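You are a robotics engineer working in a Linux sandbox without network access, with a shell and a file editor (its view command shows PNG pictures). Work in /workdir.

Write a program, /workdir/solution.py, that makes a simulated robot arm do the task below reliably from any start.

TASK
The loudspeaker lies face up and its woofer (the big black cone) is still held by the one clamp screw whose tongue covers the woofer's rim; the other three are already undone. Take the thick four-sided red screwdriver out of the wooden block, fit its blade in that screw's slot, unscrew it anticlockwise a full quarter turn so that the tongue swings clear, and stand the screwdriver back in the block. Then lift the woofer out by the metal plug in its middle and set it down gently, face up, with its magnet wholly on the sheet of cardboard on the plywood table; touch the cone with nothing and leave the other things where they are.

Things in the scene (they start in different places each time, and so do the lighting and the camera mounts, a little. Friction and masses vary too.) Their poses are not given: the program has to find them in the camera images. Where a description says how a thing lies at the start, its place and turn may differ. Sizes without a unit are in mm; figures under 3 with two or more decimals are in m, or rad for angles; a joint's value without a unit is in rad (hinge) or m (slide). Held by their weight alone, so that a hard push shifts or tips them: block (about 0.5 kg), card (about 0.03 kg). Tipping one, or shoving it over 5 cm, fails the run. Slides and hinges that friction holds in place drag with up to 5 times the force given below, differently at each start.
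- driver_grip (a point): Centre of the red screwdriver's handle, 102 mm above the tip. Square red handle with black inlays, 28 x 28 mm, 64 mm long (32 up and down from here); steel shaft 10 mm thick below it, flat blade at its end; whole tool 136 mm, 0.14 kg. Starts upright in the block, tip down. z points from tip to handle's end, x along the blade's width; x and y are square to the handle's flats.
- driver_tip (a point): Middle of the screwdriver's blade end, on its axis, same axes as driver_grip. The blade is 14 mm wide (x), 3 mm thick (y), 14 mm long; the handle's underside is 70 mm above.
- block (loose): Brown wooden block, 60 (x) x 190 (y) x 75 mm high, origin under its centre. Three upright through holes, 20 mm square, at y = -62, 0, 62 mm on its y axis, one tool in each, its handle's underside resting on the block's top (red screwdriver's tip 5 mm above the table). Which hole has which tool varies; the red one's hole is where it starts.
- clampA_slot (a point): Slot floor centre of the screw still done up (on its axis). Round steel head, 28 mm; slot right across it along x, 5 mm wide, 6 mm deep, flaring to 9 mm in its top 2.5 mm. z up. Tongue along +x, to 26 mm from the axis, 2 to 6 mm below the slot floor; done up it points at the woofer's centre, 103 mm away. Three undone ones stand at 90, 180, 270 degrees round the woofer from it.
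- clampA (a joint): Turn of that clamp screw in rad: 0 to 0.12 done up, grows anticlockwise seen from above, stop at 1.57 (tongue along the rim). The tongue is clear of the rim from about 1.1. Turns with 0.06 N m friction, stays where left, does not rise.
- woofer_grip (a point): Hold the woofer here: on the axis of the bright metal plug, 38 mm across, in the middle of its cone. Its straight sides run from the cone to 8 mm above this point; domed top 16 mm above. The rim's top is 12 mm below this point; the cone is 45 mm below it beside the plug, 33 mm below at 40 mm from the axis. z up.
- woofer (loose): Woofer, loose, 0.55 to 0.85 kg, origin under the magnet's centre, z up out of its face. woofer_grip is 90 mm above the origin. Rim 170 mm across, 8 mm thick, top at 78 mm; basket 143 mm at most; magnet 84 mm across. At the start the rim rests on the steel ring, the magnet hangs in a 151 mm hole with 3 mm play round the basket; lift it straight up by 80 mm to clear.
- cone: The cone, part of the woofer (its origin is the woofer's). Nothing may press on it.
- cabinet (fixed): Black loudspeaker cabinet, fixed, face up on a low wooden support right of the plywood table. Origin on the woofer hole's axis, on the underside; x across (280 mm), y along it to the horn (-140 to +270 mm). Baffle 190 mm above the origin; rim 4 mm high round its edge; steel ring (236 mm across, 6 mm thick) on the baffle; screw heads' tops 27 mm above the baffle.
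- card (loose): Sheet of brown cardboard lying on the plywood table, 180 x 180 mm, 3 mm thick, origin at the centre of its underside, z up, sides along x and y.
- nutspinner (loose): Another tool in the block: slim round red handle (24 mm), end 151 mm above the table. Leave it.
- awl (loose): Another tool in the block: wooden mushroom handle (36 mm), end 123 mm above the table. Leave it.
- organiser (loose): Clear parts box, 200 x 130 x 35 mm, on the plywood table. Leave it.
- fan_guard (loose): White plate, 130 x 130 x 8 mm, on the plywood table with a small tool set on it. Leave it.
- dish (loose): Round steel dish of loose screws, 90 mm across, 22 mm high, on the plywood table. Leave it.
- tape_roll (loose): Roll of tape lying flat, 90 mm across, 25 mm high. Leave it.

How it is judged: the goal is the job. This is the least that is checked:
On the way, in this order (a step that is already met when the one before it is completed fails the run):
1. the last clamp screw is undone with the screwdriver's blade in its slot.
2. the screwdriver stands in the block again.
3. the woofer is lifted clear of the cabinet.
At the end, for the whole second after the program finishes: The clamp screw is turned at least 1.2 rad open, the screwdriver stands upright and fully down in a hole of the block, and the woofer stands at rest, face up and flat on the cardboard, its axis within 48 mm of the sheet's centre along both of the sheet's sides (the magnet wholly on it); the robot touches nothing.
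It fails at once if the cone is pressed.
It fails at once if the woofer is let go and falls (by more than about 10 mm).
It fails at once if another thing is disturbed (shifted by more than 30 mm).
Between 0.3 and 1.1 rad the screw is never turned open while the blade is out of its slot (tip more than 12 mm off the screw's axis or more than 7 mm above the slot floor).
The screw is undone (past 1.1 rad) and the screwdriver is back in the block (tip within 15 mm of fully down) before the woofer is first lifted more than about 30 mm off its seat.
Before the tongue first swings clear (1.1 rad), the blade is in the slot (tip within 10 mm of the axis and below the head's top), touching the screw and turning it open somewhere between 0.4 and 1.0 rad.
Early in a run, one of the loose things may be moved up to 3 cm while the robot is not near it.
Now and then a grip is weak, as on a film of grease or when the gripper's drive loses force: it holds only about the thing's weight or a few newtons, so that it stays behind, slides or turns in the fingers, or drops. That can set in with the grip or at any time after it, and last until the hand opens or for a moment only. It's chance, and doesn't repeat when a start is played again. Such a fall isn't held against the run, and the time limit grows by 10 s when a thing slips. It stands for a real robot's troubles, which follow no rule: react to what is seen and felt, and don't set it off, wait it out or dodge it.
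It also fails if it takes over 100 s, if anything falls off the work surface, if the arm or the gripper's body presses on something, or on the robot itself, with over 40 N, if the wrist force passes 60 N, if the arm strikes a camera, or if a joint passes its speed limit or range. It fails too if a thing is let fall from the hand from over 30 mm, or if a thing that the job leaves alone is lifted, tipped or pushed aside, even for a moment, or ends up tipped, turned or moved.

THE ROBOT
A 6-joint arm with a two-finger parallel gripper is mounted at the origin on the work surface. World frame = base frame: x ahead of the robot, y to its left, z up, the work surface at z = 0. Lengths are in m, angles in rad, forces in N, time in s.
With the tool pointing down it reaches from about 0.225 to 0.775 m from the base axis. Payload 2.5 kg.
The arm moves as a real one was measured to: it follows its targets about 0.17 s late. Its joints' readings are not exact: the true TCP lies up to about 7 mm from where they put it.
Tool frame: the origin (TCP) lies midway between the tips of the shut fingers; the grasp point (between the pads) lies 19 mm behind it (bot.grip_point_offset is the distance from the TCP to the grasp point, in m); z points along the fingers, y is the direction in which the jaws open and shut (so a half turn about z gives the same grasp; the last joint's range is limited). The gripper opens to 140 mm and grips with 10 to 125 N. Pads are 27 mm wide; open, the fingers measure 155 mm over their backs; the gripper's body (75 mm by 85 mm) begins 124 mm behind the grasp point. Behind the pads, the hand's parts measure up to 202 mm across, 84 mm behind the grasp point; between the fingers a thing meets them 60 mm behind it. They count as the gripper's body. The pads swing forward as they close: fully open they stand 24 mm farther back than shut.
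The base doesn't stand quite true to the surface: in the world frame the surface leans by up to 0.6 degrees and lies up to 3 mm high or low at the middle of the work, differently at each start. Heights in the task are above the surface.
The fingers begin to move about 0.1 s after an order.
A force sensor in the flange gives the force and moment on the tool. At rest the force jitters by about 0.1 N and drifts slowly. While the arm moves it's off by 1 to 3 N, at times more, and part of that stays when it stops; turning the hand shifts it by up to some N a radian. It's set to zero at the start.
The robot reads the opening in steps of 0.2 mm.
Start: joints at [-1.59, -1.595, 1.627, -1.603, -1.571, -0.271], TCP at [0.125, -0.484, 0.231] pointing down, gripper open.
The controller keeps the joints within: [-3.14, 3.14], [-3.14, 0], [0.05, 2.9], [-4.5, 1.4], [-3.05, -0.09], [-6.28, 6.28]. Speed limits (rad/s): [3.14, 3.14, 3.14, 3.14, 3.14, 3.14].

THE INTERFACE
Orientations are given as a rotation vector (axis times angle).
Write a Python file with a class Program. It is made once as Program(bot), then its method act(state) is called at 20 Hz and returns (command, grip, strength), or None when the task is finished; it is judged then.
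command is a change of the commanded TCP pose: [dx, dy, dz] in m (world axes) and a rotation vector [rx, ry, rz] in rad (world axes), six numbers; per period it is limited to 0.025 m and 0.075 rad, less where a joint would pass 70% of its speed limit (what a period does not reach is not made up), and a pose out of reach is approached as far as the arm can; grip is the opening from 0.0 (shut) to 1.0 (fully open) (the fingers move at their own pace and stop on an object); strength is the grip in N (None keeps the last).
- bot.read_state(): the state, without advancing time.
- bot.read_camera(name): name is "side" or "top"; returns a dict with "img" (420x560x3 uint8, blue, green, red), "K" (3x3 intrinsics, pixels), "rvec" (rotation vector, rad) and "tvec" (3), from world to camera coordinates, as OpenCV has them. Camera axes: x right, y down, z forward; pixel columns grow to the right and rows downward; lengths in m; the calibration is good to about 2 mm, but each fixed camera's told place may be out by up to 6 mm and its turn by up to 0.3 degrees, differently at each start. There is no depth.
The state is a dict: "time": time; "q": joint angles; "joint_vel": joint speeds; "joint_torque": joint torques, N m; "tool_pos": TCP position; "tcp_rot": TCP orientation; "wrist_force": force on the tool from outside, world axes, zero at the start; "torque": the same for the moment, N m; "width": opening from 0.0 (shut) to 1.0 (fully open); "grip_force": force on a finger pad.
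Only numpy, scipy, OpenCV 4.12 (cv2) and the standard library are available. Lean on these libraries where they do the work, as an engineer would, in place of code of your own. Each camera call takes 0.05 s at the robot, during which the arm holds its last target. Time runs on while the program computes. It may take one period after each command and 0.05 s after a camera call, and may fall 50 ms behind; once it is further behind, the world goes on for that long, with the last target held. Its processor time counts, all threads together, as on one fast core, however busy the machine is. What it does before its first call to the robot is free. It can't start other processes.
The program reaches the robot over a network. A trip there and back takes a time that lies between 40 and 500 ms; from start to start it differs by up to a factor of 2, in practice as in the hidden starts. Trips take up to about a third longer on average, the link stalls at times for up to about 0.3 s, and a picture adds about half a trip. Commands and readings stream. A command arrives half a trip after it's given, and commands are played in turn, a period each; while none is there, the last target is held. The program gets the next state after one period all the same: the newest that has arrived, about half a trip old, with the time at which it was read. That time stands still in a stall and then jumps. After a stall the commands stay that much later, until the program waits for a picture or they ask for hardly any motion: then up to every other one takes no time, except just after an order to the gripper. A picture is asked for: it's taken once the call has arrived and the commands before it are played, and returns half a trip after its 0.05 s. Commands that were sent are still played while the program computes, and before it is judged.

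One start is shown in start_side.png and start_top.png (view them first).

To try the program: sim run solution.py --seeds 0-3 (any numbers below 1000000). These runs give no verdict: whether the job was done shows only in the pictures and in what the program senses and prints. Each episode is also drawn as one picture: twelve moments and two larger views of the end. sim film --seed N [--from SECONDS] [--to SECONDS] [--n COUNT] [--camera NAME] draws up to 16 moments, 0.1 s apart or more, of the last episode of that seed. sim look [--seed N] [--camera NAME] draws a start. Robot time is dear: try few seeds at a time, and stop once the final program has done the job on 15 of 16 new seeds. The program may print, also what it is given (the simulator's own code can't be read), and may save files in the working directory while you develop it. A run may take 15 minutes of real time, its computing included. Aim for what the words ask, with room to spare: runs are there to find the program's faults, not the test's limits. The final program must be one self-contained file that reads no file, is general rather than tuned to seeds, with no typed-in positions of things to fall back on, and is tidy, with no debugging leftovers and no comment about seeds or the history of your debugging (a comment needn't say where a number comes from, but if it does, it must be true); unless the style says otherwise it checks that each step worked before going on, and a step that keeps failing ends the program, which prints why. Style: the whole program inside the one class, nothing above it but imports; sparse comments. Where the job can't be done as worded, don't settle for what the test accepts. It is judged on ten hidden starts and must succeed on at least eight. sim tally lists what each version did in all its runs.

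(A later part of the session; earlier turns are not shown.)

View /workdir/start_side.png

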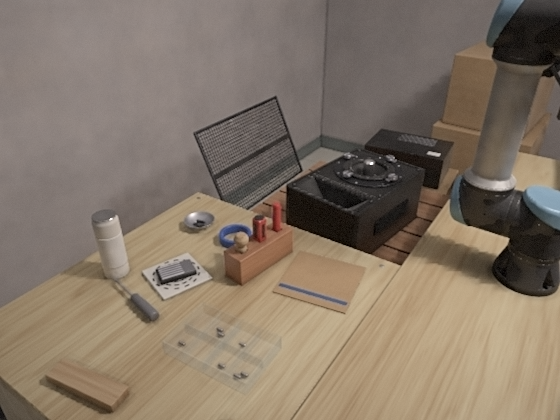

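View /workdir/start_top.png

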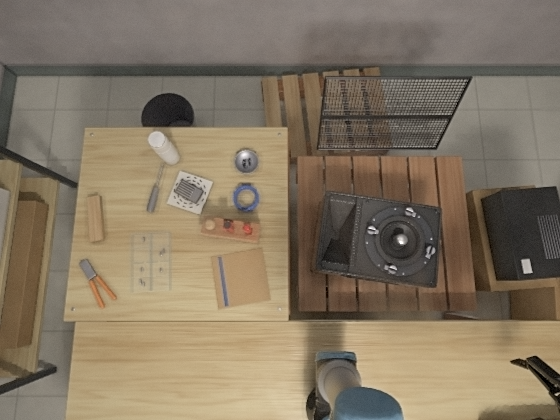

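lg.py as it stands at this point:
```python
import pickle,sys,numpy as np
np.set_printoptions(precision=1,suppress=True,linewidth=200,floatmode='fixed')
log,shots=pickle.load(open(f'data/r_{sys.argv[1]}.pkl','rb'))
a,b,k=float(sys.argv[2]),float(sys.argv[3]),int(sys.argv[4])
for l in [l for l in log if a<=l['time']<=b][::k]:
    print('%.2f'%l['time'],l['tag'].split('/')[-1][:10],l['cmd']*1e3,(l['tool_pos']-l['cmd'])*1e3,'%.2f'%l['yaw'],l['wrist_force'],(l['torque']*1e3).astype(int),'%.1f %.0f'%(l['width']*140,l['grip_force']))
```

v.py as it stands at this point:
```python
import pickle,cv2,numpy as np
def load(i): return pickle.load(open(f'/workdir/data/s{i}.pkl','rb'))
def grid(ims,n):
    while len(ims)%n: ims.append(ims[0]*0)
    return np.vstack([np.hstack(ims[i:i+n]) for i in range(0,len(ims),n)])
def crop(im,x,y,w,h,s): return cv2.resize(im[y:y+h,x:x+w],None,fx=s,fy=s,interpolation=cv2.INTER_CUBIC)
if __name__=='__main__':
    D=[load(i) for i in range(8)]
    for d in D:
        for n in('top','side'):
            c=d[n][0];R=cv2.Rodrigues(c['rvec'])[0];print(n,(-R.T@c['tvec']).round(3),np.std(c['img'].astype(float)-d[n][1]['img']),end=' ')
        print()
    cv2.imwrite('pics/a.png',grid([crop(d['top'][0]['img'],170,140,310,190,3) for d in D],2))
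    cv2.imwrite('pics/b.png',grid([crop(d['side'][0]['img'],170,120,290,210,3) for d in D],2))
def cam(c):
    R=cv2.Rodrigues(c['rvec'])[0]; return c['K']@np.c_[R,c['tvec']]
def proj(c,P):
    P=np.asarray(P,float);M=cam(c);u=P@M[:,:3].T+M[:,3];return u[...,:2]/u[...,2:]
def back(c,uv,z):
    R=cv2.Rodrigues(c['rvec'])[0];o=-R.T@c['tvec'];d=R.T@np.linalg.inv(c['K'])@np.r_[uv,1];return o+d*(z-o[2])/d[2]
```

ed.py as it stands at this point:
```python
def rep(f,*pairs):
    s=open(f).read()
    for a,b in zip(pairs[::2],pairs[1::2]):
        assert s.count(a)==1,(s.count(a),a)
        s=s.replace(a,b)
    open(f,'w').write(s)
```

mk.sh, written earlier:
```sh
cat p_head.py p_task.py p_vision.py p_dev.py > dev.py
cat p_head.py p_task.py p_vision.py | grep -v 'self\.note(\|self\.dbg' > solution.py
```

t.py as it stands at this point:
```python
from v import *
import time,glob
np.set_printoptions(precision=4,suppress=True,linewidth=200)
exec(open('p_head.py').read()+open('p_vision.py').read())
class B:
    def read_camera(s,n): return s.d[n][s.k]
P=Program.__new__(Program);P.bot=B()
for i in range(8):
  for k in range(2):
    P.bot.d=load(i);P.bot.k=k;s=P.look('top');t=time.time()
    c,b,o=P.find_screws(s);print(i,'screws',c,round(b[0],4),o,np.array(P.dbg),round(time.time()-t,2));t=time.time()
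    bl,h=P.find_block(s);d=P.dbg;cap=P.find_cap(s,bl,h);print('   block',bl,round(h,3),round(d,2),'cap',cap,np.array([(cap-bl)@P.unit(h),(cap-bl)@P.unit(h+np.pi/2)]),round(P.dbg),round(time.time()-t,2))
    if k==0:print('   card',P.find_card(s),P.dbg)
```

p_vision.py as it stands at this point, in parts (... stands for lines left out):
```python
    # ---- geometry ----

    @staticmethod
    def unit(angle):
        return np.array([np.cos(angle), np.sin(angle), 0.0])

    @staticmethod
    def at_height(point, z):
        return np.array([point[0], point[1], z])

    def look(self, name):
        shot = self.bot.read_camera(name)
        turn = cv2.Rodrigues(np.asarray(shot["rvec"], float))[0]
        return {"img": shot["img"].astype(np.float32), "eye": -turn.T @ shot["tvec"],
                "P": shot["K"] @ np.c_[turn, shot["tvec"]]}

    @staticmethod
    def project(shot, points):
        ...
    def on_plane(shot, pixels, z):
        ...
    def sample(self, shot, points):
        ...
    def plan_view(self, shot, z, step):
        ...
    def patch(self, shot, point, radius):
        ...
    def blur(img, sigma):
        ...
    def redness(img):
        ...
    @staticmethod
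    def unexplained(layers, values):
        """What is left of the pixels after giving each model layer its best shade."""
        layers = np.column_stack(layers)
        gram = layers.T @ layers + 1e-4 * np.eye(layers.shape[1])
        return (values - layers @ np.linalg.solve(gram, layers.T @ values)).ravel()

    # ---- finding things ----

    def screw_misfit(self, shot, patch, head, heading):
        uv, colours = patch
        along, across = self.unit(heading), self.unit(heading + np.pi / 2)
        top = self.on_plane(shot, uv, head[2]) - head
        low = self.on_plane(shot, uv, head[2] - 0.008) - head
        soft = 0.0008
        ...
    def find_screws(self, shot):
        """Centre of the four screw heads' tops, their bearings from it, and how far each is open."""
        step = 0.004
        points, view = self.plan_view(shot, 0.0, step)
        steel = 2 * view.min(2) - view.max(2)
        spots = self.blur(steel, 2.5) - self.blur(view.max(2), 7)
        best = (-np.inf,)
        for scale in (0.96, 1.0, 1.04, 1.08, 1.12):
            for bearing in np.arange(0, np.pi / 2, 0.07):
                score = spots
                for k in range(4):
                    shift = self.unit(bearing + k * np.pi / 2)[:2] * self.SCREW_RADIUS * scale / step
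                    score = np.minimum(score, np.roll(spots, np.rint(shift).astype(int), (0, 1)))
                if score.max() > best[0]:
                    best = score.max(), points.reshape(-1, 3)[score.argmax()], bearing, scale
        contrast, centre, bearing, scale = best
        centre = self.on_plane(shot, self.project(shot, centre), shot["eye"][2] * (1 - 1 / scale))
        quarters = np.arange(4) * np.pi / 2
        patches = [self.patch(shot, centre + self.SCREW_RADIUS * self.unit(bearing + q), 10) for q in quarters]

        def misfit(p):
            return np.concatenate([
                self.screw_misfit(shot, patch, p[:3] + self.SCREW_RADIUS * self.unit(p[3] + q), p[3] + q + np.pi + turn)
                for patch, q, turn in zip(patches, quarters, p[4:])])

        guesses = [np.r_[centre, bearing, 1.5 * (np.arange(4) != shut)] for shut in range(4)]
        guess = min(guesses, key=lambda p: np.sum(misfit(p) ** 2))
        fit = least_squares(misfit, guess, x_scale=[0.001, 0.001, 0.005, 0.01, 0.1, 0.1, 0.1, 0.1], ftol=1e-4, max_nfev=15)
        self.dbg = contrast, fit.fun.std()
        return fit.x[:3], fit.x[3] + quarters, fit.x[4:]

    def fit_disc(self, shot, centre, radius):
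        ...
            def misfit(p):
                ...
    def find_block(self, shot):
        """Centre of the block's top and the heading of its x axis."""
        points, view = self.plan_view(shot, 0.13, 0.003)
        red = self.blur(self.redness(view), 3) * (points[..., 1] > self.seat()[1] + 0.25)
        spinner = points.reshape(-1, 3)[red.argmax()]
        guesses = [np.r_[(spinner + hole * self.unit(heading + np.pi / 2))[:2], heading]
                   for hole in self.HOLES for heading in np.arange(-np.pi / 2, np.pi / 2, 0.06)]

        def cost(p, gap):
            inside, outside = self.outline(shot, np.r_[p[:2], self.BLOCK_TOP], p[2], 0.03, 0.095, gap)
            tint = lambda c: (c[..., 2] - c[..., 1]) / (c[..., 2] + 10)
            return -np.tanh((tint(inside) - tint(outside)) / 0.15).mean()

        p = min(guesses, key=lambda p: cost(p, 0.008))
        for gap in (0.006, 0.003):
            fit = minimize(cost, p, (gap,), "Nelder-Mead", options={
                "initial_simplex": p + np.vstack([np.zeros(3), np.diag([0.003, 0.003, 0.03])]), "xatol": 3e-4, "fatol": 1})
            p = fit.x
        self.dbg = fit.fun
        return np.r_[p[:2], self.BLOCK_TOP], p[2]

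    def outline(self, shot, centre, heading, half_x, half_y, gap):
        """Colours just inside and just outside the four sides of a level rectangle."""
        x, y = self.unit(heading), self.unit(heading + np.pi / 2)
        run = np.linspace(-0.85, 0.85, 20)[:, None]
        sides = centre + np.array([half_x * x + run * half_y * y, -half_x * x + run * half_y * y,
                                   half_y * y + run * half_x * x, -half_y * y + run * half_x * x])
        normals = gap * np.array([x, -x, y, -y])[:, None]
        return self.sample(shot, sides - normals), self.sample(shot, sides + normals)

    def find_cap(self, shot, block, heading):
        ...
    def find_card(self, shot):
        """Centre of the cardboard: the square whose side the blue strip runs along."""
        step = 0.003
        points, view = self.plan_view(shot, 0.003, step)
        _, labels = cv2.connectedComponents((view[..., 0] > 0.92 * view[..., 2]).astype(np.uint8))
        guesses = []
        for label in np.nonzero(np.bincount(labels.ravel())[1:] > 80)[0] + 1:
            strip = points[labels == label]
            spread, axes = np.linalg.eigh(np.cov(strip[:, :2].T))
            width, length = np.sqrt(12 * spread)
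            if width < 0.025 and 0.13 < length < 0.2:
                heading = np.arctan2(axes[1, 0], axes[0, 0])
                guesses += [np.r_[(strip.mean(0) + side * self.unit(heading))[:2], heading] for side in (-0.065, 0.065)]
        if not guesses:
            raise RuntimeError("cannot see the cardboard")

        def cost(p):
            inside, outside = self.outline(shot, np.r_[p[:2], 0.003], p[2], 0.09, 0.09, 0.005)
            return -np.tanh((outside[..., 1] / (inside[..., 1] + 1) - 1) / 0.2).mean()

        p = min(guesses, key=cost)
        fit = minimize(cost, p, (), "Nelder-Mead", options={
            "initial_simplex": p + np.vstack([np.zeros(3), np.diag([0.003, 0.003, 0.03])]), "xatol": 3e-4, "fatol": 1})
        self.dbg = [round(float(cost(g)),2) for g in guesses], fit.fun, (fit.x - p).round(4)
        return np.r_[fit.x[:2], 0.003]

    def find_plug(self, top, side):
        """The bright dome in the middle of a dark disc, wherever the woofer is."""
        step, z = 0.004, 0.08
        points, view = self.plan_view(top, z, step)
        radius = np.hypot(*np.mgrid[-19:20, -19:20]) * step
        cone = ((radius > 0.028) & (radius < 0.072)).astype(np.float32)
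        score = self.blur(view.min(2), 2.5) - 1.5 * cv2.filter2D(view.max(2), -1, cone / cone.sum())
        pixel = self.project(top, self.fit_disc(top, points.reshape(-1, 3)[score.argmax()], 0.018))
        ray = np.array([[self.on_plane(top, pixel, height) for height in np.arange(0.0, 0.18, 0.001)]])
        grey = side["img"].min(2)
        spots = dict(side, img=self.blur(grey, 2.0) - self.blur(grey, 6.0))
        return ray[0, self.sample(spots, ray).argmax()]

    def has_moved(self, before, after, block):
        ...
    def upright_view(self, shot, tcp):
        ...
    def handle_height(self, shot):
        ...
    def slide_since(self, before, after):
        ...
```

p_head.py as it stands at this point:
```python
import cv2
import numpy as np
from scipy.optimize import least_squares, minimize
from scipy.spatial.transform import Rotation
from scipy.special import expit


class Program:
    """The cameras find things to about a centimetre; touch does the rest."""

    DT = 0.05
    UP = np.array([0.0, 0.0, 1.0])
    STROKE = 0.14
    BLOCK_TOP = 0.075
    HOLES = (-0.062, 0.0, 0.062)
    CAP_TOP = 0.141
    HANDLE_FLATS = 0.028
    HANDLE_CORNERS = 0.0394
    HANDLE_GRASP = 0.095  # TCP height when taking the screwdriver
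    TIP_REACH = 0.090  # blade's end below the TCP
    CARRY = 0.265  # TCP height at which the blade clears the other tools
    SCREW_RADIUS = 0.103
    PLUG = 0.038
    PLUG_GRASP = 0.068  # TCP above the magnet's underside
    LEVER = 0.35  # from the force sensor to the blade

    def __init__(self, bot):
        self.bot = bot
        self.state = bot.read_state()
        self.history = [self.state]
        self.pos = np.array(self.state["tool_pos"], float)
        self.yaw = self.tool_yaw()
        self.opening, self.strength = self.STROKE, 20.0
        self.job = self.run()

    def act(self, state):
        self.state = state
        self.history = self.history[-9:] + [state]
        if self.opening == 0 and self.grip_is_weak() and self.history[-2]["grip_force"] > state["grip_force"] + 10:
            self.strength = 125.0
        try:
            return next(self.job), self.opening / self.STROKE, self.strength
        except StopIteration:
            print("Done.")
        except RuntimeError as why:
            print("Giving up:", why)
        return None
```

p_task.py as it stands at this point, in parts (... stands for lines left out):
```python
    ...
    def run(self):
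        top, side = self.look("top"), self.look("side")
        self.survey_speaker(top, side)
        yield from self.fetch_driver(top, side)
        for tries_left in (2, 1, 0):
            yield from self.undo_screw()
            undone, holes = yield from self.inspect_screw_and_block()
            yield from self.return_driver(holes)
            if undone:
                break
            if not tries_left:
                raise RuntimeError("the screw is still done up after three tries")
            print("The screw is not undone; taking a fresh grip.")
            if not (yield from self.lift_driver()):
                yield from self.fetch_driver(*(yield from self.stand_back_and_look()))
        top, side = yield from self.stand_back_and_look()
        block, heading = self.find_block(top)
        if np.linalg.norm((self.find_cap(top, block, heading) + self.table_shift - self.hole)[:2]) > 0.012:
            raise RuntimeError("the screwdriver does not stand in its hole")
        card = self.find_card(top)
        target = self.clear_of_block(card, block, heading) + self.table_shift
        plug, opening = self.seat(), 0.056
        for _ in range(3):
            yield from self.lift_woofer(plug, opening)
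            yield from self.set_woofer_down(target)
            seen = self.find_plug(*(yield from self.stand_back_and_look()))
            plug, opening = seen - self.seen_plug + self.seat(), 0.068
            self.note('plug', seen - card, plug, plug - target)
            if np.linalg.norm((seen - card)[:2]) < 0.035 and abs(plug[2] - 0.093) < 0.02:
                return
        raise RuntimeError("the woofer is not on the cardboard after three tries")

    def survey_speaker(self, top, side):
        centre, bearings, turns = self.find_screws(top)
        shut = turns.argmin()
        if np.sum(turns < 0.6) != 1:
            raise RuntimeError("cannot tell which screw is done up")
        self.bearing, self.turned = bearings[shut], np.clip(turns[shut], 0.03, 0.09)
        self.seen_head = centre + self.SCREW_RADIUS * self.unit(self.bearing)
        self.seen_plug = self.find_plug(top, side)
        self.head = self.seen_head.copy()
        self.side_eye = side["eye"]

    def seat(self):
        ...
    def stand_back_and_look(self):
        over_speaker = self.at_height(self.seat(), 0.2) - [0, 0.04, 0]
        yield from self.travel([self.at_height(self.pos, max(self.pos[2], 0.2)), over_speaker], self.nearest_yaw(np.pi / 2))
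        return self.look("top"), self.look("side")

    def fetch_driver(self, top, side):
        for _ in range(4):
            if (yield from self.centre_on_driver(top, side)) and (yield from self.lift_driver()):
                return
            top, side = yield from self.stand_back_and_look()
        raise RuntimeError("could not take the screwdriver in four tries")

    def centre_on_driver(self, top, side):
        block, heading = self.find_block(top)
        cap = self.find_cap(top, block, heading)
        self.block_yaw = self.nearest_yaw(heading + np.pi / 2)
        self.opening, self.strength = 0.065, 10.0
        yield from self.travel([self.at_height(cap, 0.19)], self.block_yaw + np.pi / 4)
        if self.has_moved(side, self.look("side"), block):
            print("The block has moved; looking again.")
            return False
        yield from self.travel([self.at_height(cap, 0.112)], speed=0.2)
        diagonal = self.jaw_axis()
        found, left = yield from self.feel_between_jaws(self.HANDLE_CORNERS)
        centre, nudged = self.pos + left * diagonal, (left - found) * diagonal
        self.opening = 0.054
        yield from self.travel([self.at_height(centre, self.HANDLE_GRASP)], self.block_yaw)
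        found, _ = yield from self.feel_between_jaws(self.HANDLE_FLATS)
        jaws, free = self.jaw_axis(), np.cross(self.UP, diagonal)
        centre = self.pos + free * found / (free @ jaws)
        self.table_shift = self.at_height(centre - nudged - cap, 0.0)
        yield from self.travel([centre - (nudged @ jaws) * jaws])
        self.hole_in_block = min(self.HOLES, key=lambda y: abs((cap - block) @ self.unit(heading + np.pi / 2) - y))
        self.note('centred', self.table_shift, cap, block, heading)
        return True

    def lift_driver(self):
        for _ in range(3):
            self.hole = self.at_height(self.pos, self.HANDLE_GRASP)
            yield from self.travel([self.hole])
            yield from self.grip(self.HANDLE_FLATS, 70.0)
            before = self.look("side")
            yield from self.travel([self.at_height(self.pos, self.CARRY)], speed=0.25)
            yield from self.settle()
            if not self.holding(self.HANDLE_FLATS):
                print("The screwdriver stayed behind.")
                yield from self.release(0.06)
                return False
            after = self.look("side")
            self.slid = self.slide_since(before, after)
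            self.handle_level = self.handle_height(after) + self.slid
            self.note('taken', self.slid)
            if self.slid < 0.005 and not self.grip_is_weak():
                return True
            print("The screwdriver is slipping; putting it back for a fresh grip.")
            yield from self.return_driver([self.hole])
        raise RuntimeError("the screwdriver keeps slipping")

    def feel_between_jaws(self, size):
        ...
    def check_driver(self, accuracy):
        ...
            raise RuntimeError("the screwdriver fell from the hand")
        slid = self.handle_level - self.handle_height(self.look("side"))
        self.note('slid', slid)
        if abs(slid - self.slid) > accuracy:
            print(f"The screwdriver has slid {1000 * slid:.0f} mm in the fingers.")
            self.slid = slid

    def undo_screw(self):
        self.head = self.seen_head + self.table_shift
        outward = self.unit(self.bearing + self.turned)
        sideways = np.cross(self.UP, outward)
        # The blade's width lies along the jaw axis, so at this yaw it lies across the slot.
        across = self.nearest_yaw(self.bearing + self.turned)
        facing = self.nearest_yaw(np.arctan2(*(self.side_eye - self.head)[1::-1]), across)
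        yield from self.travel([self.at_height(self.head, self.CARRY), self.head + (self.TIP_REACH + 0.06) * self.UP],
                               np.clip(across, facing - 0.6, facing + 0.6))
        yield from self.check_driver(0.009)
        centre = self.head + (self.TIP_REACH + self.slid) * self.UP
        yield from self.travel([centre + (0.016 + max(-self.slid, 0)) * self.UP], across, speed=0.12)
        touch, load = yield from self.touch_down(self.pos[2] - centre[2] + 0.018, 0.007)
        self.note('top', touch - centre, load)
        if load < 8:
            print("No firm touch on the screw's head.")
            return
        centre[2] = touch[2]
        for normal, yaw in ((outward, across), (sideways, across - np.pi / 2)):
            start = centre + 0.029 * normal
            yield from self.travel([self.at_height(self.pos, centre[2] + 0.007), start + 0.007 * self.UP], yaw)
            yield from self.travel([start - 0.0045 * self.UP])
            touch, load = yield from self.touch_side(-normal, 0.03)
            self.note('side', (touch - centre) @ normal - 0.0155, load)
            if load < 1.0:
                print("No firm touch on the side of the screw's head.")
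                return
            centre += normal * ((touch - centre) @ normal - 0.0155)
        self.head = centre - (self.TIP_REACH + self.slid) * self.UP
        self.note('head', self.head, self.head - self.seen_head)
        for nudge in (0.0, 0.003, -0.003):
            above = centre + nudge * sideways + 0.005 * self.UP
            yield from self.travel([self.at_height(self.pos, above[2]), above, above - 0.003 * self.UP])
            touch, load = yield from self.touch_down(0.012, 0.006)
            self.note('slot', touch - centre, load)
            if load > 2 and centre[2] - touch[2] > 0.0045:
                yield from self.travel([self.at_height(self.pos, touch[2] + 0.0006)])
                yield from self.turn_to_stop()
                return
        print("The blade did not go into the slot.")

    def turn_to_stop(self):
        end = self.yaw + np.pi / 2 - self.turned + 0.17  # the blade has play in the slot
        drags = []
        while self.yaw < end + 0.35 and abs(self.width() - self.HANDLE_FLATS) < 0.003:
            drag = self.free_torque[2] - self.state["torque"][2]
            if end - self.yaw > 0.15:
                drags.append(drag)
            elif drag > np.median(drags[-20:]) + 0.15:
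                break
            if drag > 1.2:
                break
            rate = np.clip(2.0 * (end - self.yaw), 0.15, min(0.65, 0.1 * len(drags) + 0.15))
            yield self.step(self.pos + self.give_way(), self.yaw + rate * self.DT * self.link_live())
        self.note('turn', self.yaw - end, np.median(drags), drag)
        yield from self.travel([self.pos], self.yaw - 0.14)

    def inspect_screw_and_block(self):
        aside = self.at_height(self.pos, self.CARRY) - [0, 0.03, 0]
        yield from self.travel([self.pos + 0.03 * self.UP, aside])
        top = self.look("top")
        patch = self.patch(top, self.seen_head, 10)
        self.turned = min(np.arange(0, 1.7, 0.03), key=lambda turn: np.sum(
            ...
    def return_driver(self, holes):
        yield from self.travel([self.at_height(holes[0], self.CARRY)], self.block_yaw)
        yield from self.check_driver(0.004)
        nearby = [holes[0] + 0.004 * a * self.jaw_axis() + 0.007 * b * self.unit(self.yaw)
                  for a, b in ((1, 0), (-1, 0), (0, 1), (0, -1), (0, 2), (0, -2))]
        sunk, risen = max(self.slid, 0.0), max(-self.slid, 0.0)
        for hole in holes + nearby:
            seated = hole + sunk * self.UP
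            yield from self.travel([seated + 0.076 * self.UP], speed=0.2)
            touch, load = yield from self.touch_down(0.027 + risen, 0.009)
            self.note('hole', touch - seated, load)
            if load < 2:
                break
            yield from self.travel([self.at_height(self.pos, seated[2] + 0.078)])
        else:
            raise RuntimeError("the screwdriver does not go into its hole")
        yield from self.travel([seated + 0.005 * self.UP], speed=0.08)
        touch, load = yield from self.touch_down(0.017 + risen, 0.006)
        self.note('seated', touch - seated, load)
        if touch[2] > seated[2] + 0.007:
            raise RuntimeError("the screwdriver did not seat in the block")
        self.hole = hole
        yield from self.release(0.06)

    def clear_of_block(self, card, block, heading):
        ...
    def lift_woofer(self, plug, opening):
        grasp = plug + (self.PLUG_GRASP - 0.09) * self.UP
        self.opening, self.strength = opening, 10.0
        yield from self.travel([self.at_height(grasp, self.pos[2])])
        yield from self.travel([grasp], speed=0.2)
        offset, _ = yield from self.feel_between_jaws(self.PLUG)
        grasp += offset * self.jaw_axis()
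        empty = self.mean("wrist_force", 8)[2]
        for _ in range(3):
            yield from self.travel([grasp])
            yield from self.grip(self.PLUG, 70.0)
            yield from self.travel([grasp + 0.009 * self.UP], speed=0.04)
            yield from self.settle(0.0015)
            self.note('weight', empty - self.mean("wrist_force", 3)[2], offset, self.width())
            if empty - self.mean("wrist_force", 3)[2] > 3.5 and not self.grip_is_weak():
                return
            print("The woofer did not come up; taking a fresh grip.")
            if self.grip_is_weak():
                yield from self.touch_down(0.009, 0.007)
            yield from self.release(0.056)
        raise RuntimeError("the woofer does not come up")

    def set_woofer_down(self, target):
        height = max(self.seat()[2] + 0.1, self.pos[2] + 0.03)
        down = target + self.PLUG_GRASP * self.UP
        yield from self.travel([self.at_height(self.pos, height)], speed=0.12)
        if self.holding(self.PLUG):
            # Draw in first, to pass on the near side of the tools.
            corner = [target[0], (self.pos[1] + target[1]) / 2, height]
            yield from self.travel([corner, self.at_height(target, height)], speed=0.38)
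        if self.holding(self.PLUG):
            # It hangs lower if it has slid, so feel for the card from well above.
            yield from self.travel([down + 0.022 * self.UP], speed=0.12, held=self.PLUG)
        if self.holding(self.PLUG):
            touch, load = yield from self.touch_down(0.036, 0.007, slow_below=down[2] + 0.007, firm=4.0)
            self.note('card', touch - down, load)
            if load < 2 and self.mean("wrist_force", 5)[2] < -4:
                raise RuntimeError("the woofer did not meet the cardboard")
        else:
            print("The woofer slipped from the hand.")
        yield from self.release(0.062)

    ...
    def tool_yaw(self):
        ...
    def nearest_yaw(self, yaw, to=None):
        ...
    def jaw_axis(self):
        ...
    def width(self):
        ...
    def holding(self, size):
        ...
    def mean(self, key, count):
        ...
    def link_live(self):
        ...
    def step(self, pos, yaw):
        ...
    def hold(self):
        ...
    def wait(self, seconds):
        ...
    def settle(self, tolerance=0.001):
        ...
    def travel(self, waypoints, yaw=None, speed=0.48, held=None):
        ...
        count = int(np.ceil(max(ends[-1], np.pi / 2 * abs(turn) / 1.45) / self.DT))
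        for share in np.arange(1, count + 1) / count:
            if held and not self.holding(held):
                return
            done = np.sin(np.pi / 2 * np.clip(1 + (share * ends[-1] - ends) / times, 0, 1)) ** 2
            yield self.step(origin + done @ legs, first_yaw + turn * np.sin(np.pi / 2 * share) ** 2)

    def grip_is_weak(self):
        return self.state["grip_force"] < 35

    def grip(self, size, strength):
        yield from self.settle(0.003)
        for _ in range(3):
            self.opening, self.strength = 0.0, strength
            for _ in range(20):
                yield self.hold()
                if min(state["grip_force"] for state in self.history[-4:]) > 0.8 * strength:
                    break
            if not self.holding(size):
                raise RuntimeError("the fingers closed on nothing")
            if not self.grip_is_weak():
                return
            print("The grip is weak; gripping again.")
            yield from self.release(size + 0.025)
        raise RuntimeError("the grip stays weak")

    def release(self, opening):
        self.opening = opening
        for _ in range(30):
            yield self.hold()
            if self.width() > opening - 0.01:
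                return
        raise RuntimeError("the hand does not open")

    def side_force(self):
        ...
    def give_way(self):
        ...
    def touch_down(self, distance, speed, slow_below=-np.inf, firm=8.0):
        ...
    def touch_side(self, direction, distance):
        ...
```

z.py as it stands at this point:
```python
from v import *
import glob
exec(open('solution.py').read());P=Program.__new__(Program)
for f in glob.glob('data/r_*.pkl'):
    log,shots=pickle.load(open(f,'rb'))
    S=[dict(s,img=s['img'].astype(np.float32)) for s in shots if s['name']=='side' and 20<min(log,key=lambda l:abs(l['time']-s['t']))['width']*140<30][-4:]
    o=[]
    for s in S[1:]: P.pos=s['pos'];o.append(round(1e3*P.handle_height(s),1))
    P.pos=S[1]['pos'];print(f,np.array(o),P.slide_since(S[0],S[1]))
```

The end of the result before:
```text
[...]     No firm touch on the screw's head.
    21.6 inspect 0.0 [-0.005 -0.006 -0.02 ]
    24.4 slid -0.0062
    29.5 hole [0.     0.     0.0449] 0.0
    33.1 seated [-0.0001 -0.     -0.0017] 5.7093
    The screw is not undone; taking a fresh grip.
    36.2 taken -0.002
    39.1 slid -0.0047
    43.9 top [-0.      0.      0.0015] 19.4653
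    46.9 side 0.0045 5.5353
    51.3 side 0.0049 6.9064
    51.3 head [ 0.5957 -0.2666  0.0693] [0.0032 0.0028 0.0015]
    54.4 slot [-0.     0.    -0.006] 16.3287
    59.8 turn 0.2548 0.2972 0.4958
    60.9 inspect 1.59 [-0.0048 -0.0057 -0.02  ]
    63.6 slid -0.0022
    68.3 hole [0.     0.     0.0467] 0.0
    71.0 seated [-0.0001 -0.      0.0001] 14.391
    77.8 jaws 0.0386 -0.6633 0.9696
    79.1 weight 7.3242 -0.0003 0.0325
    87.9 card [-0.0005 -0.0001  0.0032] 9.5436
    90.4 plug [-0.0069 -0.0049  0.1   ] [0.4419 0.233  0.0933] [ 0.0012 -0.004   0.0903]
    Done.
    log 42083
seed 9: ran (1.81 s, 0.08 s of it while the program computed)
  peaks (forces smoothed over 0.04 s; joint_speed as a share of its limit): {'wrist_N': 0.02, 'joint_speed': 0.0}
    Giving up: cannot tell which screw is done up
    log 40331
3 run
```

```bash
cd /workdir; python3 lg.py 39295 10.0 12.2 2; echo; python3 lg.py 42083 13.5 14.6 2;  python3 lg.py 42083 19.2 20.8 2; cat > z.py <<'E'
from v import *
exec(open('dev.py').read());P=Base.__new__(Base)
log,shots=pickle.load(open('data/r_40331.pkl','rb'));s=dict(shots[0],img=shots[0]['img'].astype(np.float32))
r=P.find_screws(s);print(r,P.dbg)
im=shots[0]['img'].copy();cv2.circle(im,P.project(s,r[0]).astype(int),3,(0,255,0));cv2.imwrite('pics/c.png',cv2.resize(im,None,fx=2,fy=2))
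E
python3 z.py
```

View /workdir/pics/c.png

```text
10.05 grip [562.6 239.9  95.0] [-1.1  0.3  0.1] -1.61 [-0.7  1.1  0.1] [ 55 -32   2] 31.3 0
10.15 grip [562.6 239.9  95.0] [-0.4  0.1  0.0] -1.61 [-1.9  1.3 -0.2] [ 92 219  -9] 28.9 0
10.23 grip [562.6 239.9  95.0] [-0.0  0.1  0.3] -1.61 [-1.8  1.6  4.5] [141 482   7] 26.0 122
10.32 travel [562.6 239.9  95.9] [ 0.0  0.1 -0.5] -1.61 [-1.7  1.2  4.1] [149 496  -6] 26.0 122
10.76 travel [562.6 239.9 102.7] [-0.0  0.0 -7.7] -1.61 [-0.5  1.3  0.9] [ 83 114  -5] 27.9 3
10.85 travel [562.6 239.9 115.8] [ -0.0   0.0 -20.7] -1.61 [-0.8  1.6  0.5] [ 80 117  -6] 27.9 3
10.95 travel [562.6 239.9 134.0] [ -0.1  -0.0 -38.7] -1.61 [-0.1  1.2 -0.3] [ 68 -36 -10] 27.9 3
11.05 travel [562.6 239.9 156.1] [ -0.1  -0.1 -57.5] -1.61 [-0.1  1.3 -0.8] [  45 -154   -7] 27.9 3
11.16 travel [562.6 239.9 180.0] [ -0.1  -0.0 -72.0] -1.61 [ 0.1  0.8 -0.9] [  42 -131   -9] 27.9 2
11.26 travel [562.6 239.9 203.9] [ -0.0  -0.0 -81.6] -1.61 [-0.3  1.2 -0.8] [ 44 -14  -4] 27.9 3
11.34 travel [562.6 239.9 226.0] [  0.1   0.0 -88.1] -1.61 [-1.2  1.0 -1.2] [53 66 -6] 27.9 3
11.45 travel [562.6 239.9 244.2] [  0.4   0.1 -82.8] -1.61 [ 0.4  1.7 -0.7] [ 47 -41  -9] 3.8 0
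11.55 travel [562.6 239.9 257.3] [  0.5   0.1 -72.6] -1.61 [-0.1  1.2 -0.4] [ 44 -14  -2] 0.0 0
11.66 travel [562.6 239.9 264.1] [  0.6   0.1 -54.6] -1.61 [ 0.4  1.6 -0.0] [ 54 -28 -11] 0.0 0
11.73 settle [562.6 239.9 265.0] [  0.6   0.1 -39.8] -1.61 [-0.1  1.5 -0.0] [ 42 -31   5] 0.0 0
11.85 settle [562.6 239.9 265.0] [  0.5   0.1 -19.8] -1.61 [-0.3  0.4  1.1] [ 49 -17  -6] 0.0 0
11.93 settle [562.6 239.9 265.0] [ 0.4  0.1 -9.8] -1.61 [-0.5  0.8  1.2] [ 52 -28  -9] 0.0 0
12.06 settle [562.6 239.9 265.0] [ 0.2  0.0 -2.4] -1.61 [-0.4  0.9  0.0] [ 37 -26  -1] 0.0 0
12.14 release [562.6 239.9 265.0] [ 0.1 -0.0 -0.9] -1.61 [ 0.0  0.7 -0.1] [ 50 -27   1] 0.0 0

13.54 travel [588.7 181.6 265.0] [  0.1 110.2  -0.2] -1.42 [ 0.0  1.5 -1.5] [196 -40  24] 26.7 68
13.64 travel [588.7 139.3 265.0] [  0.3 128.2  -0.1] -1.37 [ 0.1  2.2 -1.1] [176 -37  13] 26.7 68
13.74 travel [588.7  94.1 265.0] [  0.5 142.9  -0.0] -1.31 [-1.3  1.5 -1.5] [145   6  19] 26.7 69
13.84 travel [588.8  47.4 265.0] [  0.7 155.0   0.0] -1.25 [-0.3  1.5 -0.2] [122 -22  10] 27.2 47
13.94 travel [588.8   0.2 265.0] [  0.8 165.4   0.0] -1.19 [-0.0  1.4 -1.6] [ 71 -25  11] 27.4 36
14.03 travel [588.8 -46.2 265.0] [  0.9 176.8   0.0] -1.13 [-1.4  1.7 -1.2] [158 -36   2] 27.4 36
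14.14 travel [588.9 -90.8 265.0] [  1.2 174.4  -0.0] -1.06 [-0.7  0.1 -1.8] [ 74 -36  -4] 27.4 36
14.22 travel [ 588.9 -132.3  265.0] [  1.4 177.8  -0.0] -1.00 [ 0.9 -0.0 -1.0] [ 33 -25   3] 27.4 36
14.35 travel [ 588.9 -169.7  265.0] [  1.5 157.3  -0.1] -0.94 [ 0.4  0.8 -1.1] [ -1 -34  -8] 27.4 36
14.44 travel [ 589.0 -202.1  265.0] [  1.4 148.0  -0.1] -0.88 [ 1.6 -0.4 -1.6] [-35 -37 -27] 27.4 36
14.53 travel [ 589.0 -228.6  265.0] [  1.3 134.6  -0.1] -0.83 [ 1.5  0.0 -0.6] [-78 -20 -21] 27.4 36
19.23 touch_down [ 589.0 -267.6  157.4] [-0.1  0.0  2.5] -0.66 [ 3.1  0.0 -1.4] [  7 -32 -44] 27.4 36
19.32 touch_down [ 589.0 -267.6  156.7] [-0.1  0.0  2.6] -0.66 [ 3.1 -0.6 -1.3] [  1 -25 -34] 27.4 36
19.43 touch_down [ 589.0 -267.6  156.0] [-0.1  0.1  2.5] -0.66 [ 2.6 -0.5 -0.9] [  5 -20 -59] 27.4 36
19.52 touch_down [ 589.0 -267.6  155.3] [-0.1  0.1  2.6] -0.66 [ 3.2  0.0 -0.9] [ -2 -20 -45] 27.4 36
19.63 wait [ 589.0 -267.6  157.9] [ 0.1 -0.1 -0.5] -0.66 [ 2.7 -0.3  3.9] [ 69   6 -43] 27.4 36
19.70 wait [ 589.0 -267.6  157.9] [ 0.2 -0.1 -0.8] -0.66 [2.9 0.1 4.2] [ 22 -28 -40] 27.4 36
19.82 wait [ 589.0 -267.6  157.9] [ 0.2 -0.1 -1.5] -0.66 [ 2.8 -0.2  3.3] [ 32 -69 -47] 27.4 36
19.93 touch_down [ 589.0 -267.6  155.0] [-0.1  0.0  1.9] -0.66 [ 2.7 -0.2 -1.3] [ -3 -32 -36] 27.4 35
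20.02 wait [ 589.0 -267.6  155.0] [-0.1  0.0  2.4] -0.66 [ 3.0 -0.4 -1.5] [  0 -29 -45] 27.4 35
20.12 wait [ 589.0 -267.6  155.0] [-0.1  0.0  2.7] -0.66 [ 2.7 -0.5 -1.3] [  7 -15 -35] 27.4 35
20.21 wait [ 589.0 -267.6  155.0] [-0.0  0.0  1.8] -0.66 [ 3.2 -0.3 -1.7] [ -2 -20 -27] 27.4 35
20.32 wait [ 589.0 -267.6  155.0] [ 0.2 -0.1  0.9] -0.66 [ 2.9 -0.6  3.9] [ -7 -30 -40] 27.4 36
20.43 wait [ 589.0 -267.6  155.0] [ 0.2 -0.1  0.6] -0.66 [ 2.8 -0.9  4.0] [ 24 -27 -44] 27.4 36
20.52 wait [ 589.0 -267.6  155.0] [ 0.2 -0.1  0.5] -0.66 [ 2.9 -0.9  4.0] [ 31 -28 -49] 27.4 36
20.52 travel [ 589.0 -267.6  155.7] [ 0.2 -0.1 -0.2] -0.66 [ 2.9 -0.9  4.0] [ 31 -28 -49] 27.4 36
20.52 travel [ 589.0 -267.6  157.1] [ 0.2 -0.1 -1.6] -0.66 [ 2.9 -0.9  4.0] [ 31 -28 -49] 27.4 36
(array([ 0.5406823 , -0.26787167,  0.0681608 ]), array([1.16383608, 2.7346324 , 4.30542873, 5.87622506]), array([ 1.53086435,  0.05017356, -1.41907113,  1.53642539])) (np.float32(16.882988), np.float64(19.916414112671617))
```

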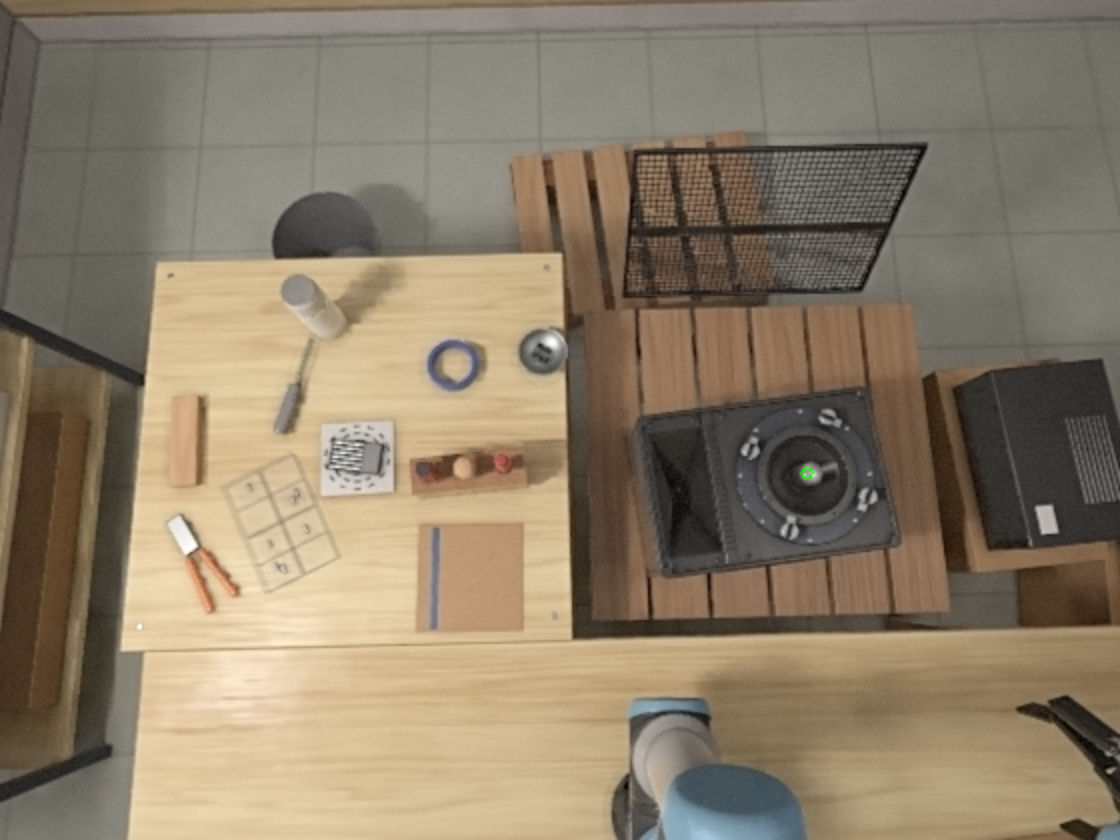

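```bash
cd /workdir; python3 - <<'E'
from ed import rep
s=open('p_vision.py').read()
def between(a,b): return s[s.index(a):s.index(b)]
rep('p_vision.py',
between("        guesses = [np.r_[centre, bearing","        self.dbg = contrast"),'''        pose, scales = np.r_[centre, bearing], [0.001, 0.001, 0.005, 0.01]
        choices = 1.5 - 1.44 * np.eye(4)
        for _ in range(2):
            turns = min(choices, key=lambda choice: np.sum(misfit(np.r_[pose, choice]) ** 2))
            pose = least_squares(lambda p: misfit(np.r_[p, turns]), pose, x_scale=scales, ftol=1e-3).x
        fit = least_squares(misfit, np.r_[pose, turns], x_scale=scales + [0.1] * 4, ftol=1e-4,
                            bounds=(np.r_[pose - 0.05, turns - 0.4], np.r_[pose + 0.05, turns + 0.4]))
        if contrast < 4 or abs(fit.x[4:] - turns).max() > 0.35:
            raise RuntimeError("cannot make out the clamp screws")
''',
between("        p = min(guesses, key=lambda p: cost(p, 0.008))","    def outline"),'''        pose = min(guesses, key=lambda p: cost(p, 0.008))
        for gap in (0.006, 0.003):
            pose = self.refine(lambda p: cost(p, gap), pose)
        return self.at_height(pose, self.BLOCK_TOP), pose[2]

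    def follow_block(self, shot):
        """Carry the hole's place along with whatever way the block has moved since it was last seen."""
        before, old = self.block_seen
        x, y = np.mgrid[-0.036:0.037:0.003, -0.102:0.103:0.003]
        keep = abs(y - self.hole_in_block) > 0.03

        def place(p, x, y):
            return self.at_height(p, 0.09) + x * self.unit(p[2]) + y * self.unit(p[2] + np.pi / 2)

        x, y = x[keep][None, :, None], y[keep][None, :, None]
        before, shot = (dict(each, img=self.blur(each["img"], 1.0)) for each in (before, shot))
        pattern = self.sample(before, place(old, x, y))

        def cost(p):
            return abs(self.sample(shot, place(p, x, y)) - pattern).mean()

        block, heading = self.find_block(shot)
        new = min((self.refine(cost, guess) for guess in (old, np.r_[block[:2], heading])), key=cost)
        self.note('block', new - old, cost(new))
        self.hole = self.hole + place(new, 0, self.hole_in_block) - place(old, 0, self.hole_in_block)
        self.block_yaw += new[2] - old[2]
        return new

''',
between("        p = min(guesses, key=cost)","    def find_plug"),'''        return self.at_height(self.refine(cost, min(guesses, key=cost)), 0.003)

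''',
'''    # ---- finding things ----
''','''    @staticmethod
    def refine(cost, pose):
        simplex = pose + np.vstack([np.zeros(3), np.diag([0.003, 0.003, 0.03])])
        return minimize(cost, pose, method="Nelder-Mead", options={"initial_simplex": simplex, "xatol": 3e-4, "fatol": 1}).x

    # ---- finding things ----
''')
rep('p_head.py','''        if self.opening == 0 and self.grip_is_weak() and self.history[-2]["grip_force"] > state["grip_force"] + 10:
            self.strength = 125.0
''','','''    LEVER''','''    GRIP = 70.0
    LEVER''')
s=open('p_task.py').read()
rep('p_task.py',
'top, side = self.look("top"), self.look("side")','top, side = self.look_all()',
'''        return self.look("top"), self.look("side")
''','''        return self.look_all()

    def look_all(self):
        # Side first: it is the witness that nothing has moved since the top picture.
        side = self.look("side")
        return self.look("top"), side
''',
'undone, holes = yield','undone = yield','self.return_driver(holes)','self.return_driver()','self.return_driver([self.hole])','self.return_driver()',
"        self.note('centred'","        self.block_seen = top, np.r_[block[:2], heading]\n        self.note('centred'",
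'''        for _ in range(3):
            self.hole = self.at''','''        for _ in range(4):
            self.hole = self.at''',
'''self.grip(self.HANDLE_FLATS, 70.0)
            before = self.look("side")
''','''self.grip(self.HANDLE_FLATS)
            before = self.look("side")
            yield self.hold()
            if self.grip_is_weak():
                print("The grip on the screwdriver is weak; gripping again.")
                yield from self.release(0.05)
                continue
''',
between("    def undo_screw","    def turn_to_stop"),'''    def undo_screw(self):
        if not self.head_felt:
            self.head = self.seen_head + 0.6 * self.table_shift  # the errors at the block partly carry over
        # The blade's width lies along the jaw axis, so at this yaw it lies across the slot.
        across = self.nearest_yaw(self.bearing + self.turned, self.yaw + 0.4)
        along = across - np.pi / 2
        yaw = along if self.head_felt else across
        facing = self.nearest_yaw(np.arctan2(*(self.side_eye - self.head)[1::-1]), yaw)
        yield from self.travel([self.at_height(self.head, self.CARRY), self.head + (self.TIP_REACH + 0.06) * self.UP],
                               np.clip(yaw, facing - 0.6, facing + 0.6))
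        yield from self.check_driver(0.009)
        if self.grip_is_weak():
            print("The grip on the screwdriver has weakened.")
            return
        reach = (self.TIP_REACH + self.slid) * self.UP
        yield from self.travel([self.head + reach + (0.016 + max(-self.slid, 0)) * self.UP], yaw, speed=0.12)
        if not self.head_felt:
            centre = yield from self.feel_head(self.head + reach, across)
            if centre is None:
                print("No firm touch on the screw's head.")
                return
            self.head, self.head_felt = centre - reach, True
            self.note('head', self.head, self.head - self.seen_head)
            above = centre + 0.005 * self.UP
            yield from self.travel([self.at_height(self.pos, above[2]), above, above - 0.003 * self.UP])
        centre = self.head + reach
        for nudge in (0.0, 0.003, -0.003):
            if nudge:
                yield from self.travel([self.at_height(self.pos, centre[2] + 0.004),
                                        centre + nudge * self.unit(along) + 0.003 * self.UP])
            touch, load = yield from self.touch_down(self.pos[2] - centre[2] + 0.012, 0.006)
            self.note('slot', touch - centre, load)
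            if load > 2 and centre[2] - touch[2] > 0.0035:
                yield from self.turn_to_stop()
                return
        print("The blade did not go into the slot.")
        self.head_felt = False

    def feel_head(self, guess, across):
        """Touch the screw head's top and two sides: the TCP position that puts the blade on its centre."""
        touch, load = yield from self.touch_down(self.pos[2] - guess[2] + 0.018, 0.007)
        self.note('top', touch - guess, load)
        if load < 8 or self.grip_is_weak():
            return None
        centre = self.at_height(guess, touch[2])
        outward = self.unit(self.bearing + self.turned)
        for normal, yaw in ((outward, across), (np.cross(self.UP, outward), across - np.pi / 2)):
            start = centre + 0.03 * normal
            yield from self.travel([self.at_height(self.pos, centre[2] + 0.007), start + 0.007 * self.UP], yaw)
            yield from self.travel([start - 0.0045 * self.UP])
            touch, load = yield from self.touch_side(-normal, 0.03)
            self.note('side', (touch - centre) @ normal - 0.0155, load)
            if load < 1.2 or self.grip_is_weak():
                return None
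            centre += normal * ((touch - centre) @ normal - 0.0155)  # head's radius and half the blade
        return centre

''',
between("        block, heading = self.find_block(top)\n        self.block_yaw = self.nearest_yaw(heading + np.pi / 2, self.block_yaw)","            seated = hole + sunk"),'''        self.block_seen = top, self.follow_block(top)
        self.note('inspect', self.turned)
        return self.turned > 1.35

    def return_driver(self):
        yield from self.travel([self.at_height(self.hole, self.CARRY)], self.block_yaw)
        yield from self.check_driver(0.002)
        sunk, risen = max(self.slid, 0.0), max(-self.slid, 0.0)
        for a, b in ((0, 0), (1, 0), (-1, 0), (0, 1), (0, -1), (0, 2), (0, -2)):
            hole = self.hole + 0.0035 * a * self.jaw_axis() + 0.007 * b * self.unit(self.yaw)
''',
'self.grip(self.PLUG, 70.0)','self.grip(self.PLUG)',
'self.touch_down(0.036, 0.007, slow_below=down[2] + 0.007','self.touch_down(0.031, 0.007, slow_below=down[2] + 0.008','down + 0.022','down + 0.024',
'''        yield from self.release(0.062)
''','''        yield from self.release(0.054)
''',
between("    def grip_is_weak","    def release"),'''    def grip_is_weak(self):
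        return self.state["grip_force"] < 0.85 * self.GRIP

    def grip(self, size):
        yield from self.settle(0.003)
        self.opening, self.strength = 0.0, self.GRIP
        for _ in range(20):
            yield self.hold()
            if not self.grip_is_weak():
                break
        if not self.holding(size):
            raise RuntimeError("the fingers did not close on what they went for")

''')
rep('p_task.py',"self.head = self.seen_head.copy()","self.head, self.head_felt = self.seen_head, False",
'''        if np.sum(turns < 0.6) != 1:
            raise RuntimeError("cannot tell which screw is done up")
''','')
E
sh mk.sh; cat > t.py <<'E'
from v import *
import glob,time
np.set_printoptions(precision=4,suppress=True,linewidth=200)
exec(open('dev.py').read());P=Base.__new__(Base);P.note=lambda *a:print('   ',*a)
for f in sorted(glob.glob('data/r_*.pkl')):
    log,shots=pickle.load(open(f,'rb'));S={s['name']:dict(s,img=s['img'].astype(np.float32)) for s in shots[:2]}
    t=time.time();P.survey_speaker(S['top'],S['side']);d=P.dbg
    bl,h=P.find_block(S['top']);cap=P.find_cap(S['top'],bl,h)
    print(f,P.find_screws(S['top'])[2],np.array(d),P.find_card(S['top']),round(time.time()-t,2))
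    P.block_seen=S['top'],np.r_[bl[:2],h];P.hole=cap;P.block_yaw=0;P.hole_in_block=0.
    P.follow_block(dict(S['top'],img=np.roll(S['top']['img'],(6,-5),(0,1))))
E
python3 t.py
```

```bash
cd /workdir; sim run dev.py --seeds 9-12 | grep -v ' red \|drawn\|printed'
```

```text
data/r_37562.pkl [1.5014 0.0581 1.5089 1.5158] [17.0054 14.904 ] [0.3951 0.3142 0.003 ] 0.47
    block [-0.02    0.015  -0.0004] 0.41717932
data/r_39295.pkl [ 1.5217  1.5276 -0.0045  1.5041] [19.7461 15.6506] [0.3926 0.3015 0.003 ] 0.4
    block [-0.0212  0.0141 -0.0002] 0.36278465
data/r_39380.pkl [1.4657 1.4726 0.0447 1.4968] [18.3248 12.8876] [0.3959 0.3379 0.003 ] 0.27
    block [-0.0203  0.0154 -0.0008] 0.4473895
data/r_39475.pkl [1.4854 1.4432 0.01   1.4988] [14.2575 15.1279] [0.4123 0.2707 0.003 ] 0.43
    block [-0.0198  0.0162 -0.0001] 0.4030345
data/r_39486.pkl [1.531  1.5382 1.5182 0.07  ] [15.7288 15.7596] [0.4774 0.316  0.003 ] 0.45
    block [-0.0198  0.0162  0.0011] 0.36525378
data/r_39667.pkl [1.4606 1.5316 0.0731 1.5706] [11.3923 15.3482] [0.4053 0.3048 0.003 ] 0.49
    block [-0.0206  0.0155  0.0003] 0.40314487
data/r_40228.pkl [0.1231 1.5118 1.5488 1.4833] [21.4517 18.7498] [0.4071 0.2748 0.003 ] 0.45
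    block [-0.0196  0.0159  0.002 ] 0.4452405
data/r_40331.pkl [1.5296 0.0575 1.5272 1.5277] [16.883  17.3141] [0.3873 0.3034 0.003 ] 0.53
    block [-0.0193  0.0161 -0.0002] 0.43383276
data/r_42083.pkl [1.5163 1.4781 1.4993 0.0186] [28.0623 18.332 ] [0.4283 0.2329 0.003 ] 0.36
    block [-0.02    0.0155 -0.0018] 0.386947
data/r_43050.pkl [1.4896 1.4853 1.5747 0.0891] [11.7711 12.0947] [0.4091 0.2646 0.003 ] 0.28
    block [-0.0197  0.0155  0.0005] 0.39353198
```

```text
seed 9: ran (68.83 s, 0.1 s of it while the program computed)
  peaks (forces smoothed over 0.04 s; joint_speed as a share of its limit): {'wrist_N': 18.3, 'joint_speed': 0.62}
    3.6 moved 0.9913 (16, 16)
    6.5 jaws 0.0434 -0.0963 0.1301
    9.1 jaws 0.0373 -0.1047 0.1557
    9.3 centred [-0.0063  0.0027  0.    ] [0.5552 0.3588 0.141 ] [0.5592 0.2991 0.075 ] 0.0897
    11.7 taken -0.002
    14.6 slid -0.0015
    18.8 top [ 0.     -0.      0.0021] 20.3984
    23.0 side -0.0039 5.271
    27.2 side 0.0059 5.3508
    27.2 head [ 0.4439 -0.2324  0.071 ] [-0.0022 -0.0053  0.0021]
    30.1 slot [-0.0001  0.     -0.0059] 15.8537
    35.0 turn 0.2225 0.1552 0.314
    36.1 block [ 0.      0.0001 -0.0005] 4.0956
    36.1 inspect 1.53
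    38.8 slid -0.0017
    43.5 hole [0.     0.     0.0467] 0.0
    46.1 seated [-0.     -0.      0.0003] 14.6813
    52.8 jaws 0.0405 -0.6204 1.0658
    54.0 weight 7.8884 -0.0013 0.0344
    64.0 card [-0.0005 -0.0002  0.0035] 7.9383
    66.9 plug [-0.0032  0.0062  0.08  ] [0.3986 0.3205 0.096 ] [-0.      0.0055  0.093 ]
    Done.
    log 4568
seed 10: ran (72.5 s, 0.16 s of it while the program computed)
  peaks (forces smoothed over 0.04 s; joint_speed as a share of its limit): {'wrist_N': 12.33, 'joint_speed': 0.42}
    3.7 moved 0.9972 (16, 16)
    6.7 jaws 0.046 0.1332 0.2138
    9.4 jaws 0.0359 -0.0639 0.1405
    9.6 centred [-0.0024  0.006   0.    ] [0.634  0.3177 0.141 ] [0.6395 0.2588 0.075 ] 0.1332
    12.1 taken -0.002
    14.8 slid -0.0012
    18.2 top [-0.0001  0.      0.007 ] 14.9898
    22.7 side -0.0073 4.6654
    27.9 side -0.003 5.3452
    27.9 head [ 0.4989 -0.1882  0.067 ] [ 0.0046 -0.0015  0.007 ]
    31.0 slot [-0.0001  0.0001 -0.006 ] 13.3412
    36.2 turn 0.2524 0.1653 0.3181
    37.3 block [ 0.0001  0.0001 -0.0021] 1.9797
    37.3 inspect 1.59
    39.8 slid -0.0018
    44.4 hole [0.     0.     0.0467] 0.0
    46.9 seated [-0.0001 -0.      0.0003] 9.8893
    54.1 jaws 0.0378 -0.3758 3.0907
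    54.4 PAD FORCE FELL 0.0 39.501
    54.7 PAD FORCE FELL 24.2181 36.594
    55.1 weight 1.723 -0.0 0.0368
    The woofer did not come up; taking a fresh grip.
    58.2 weight 6.5408 -0.0 0.0347
    68.0 card [-0.0004 -0.0001  0.0029] 9.0698
    70.6 plug [-0.006   0.0073  0.089 ] [0.4494 0.227  0.096 ] [0.0009 0.0007 0.093 ]
    Done.
    log 4984
seed 11: ran (68.57 s, 0.09 s of it while the program computed)
  peaks (forces smoothed over 0.04 s; joint_speed as a share of its limit): {'wrist_N': 17.55, 'joint_speed': 0.45}
    3.3 moved 0.9898 (16, 16)
    5.9 jaws 0.0511 0.0783 0.1789
    8.5 jaws 0.0356 0.1222 0.1687
    8.7 centred [0.0079 0.0011 0.    ] [0.6024 0.1929 0.141 ] [0.5961 0.2538 0.075 ] 0.0968
    11.0 taken -0.001
    13.7 slid -0.0009
    18.0 top [-0.      0.      0.0015] 18.9754
    22.1 side -0.0022 4.58
    26.3 side 0.0052 4.7454
    26.3 head [ 0.4251 -0.3125  0.0681] [ 0.0098 -0.0019  0.0015]
    29.2 slot [-0.      0.     -0.0059] 15.836
    34.2 turn 0.2564 0.23 0.3886
    35.4 block [-0.0004  0.0018 -0.0332] 12.6662
    35.4 inspect 1.59
    38.0 slid -0.0011
    42.5 hole [0.     0.     0.0476] 0.0
    45.3 seated [ 0.0001 -0.      0.0001] 11.8046
    51.6 jaws 0.04 0.368 0.5287
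    52.8 weight 8.8043 0.001 0.0344
    63.9 card [-0.0006 -0.0002  0.0002] 8.4541
    66.7 plug [-0.0044 -0.0027  0.097 ] [0.423  0.2892 0.0931] [-0.0039 -0.0061  0.0901]
    Done.
    log 3145
seed 12: ran (70.65 s, 0.1 s of it while the program computed)
  peaks (forces smoothed over 0.04 s; joint_speed as a share of its limit): {'wrist_N': 20.58, 'joint_speed': 0.45}
    3.6 moved 0.9914 (16, 16)
    7.1 jaws 0.0392 0.1019 2.0544
    9.8 jaws 0.0361 0.0478 0.1321
    10.1 centred [ 0.004  -0.0041  0.    ] [0.6163 0.2944 0.141 ] [0.6145 0.2922 0.075 ] -0.0045
    12.5 taken -0.005
    15.4 slid -0.0076
    19.5 top [-0.      0.      0.0058] 20.0524
    23.1 side 0.0013 5.8762
    27.7 side 0.002 6.5909
    27.7 head [ 0.4268 -0.2643  0.0721] [ 0.0027 -0.0048  0.0058]
    31.0 slot [-0.0001  0.     -0.0058] 22.8815
    36.6 turn 0.2896 0.2412 0.433
    37.7 block [-0.0005  0.0005  0.0009] 6.7721
    37.7 inspect 1.56
    40.5 slid -0.0053
    45.5 hole [0.     0.     0.0436] 0.0
    48.3 seated [-0.0001 -0.      0.0002] 12.3866
    55.0 jaws 0.041 0.7378 1.0419
    56.2 weight 7.5716 0.0015 0.0344
    65.9 card [-0.0005 -0.0002  0.0032] 10.3017
    68.7 plug [ 0.0017 -0.004   0.101 ] [0.443  0.3072 0.0931] [-0.     -0.0078  0.0901]
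    Done.
    log 575
4 run
```

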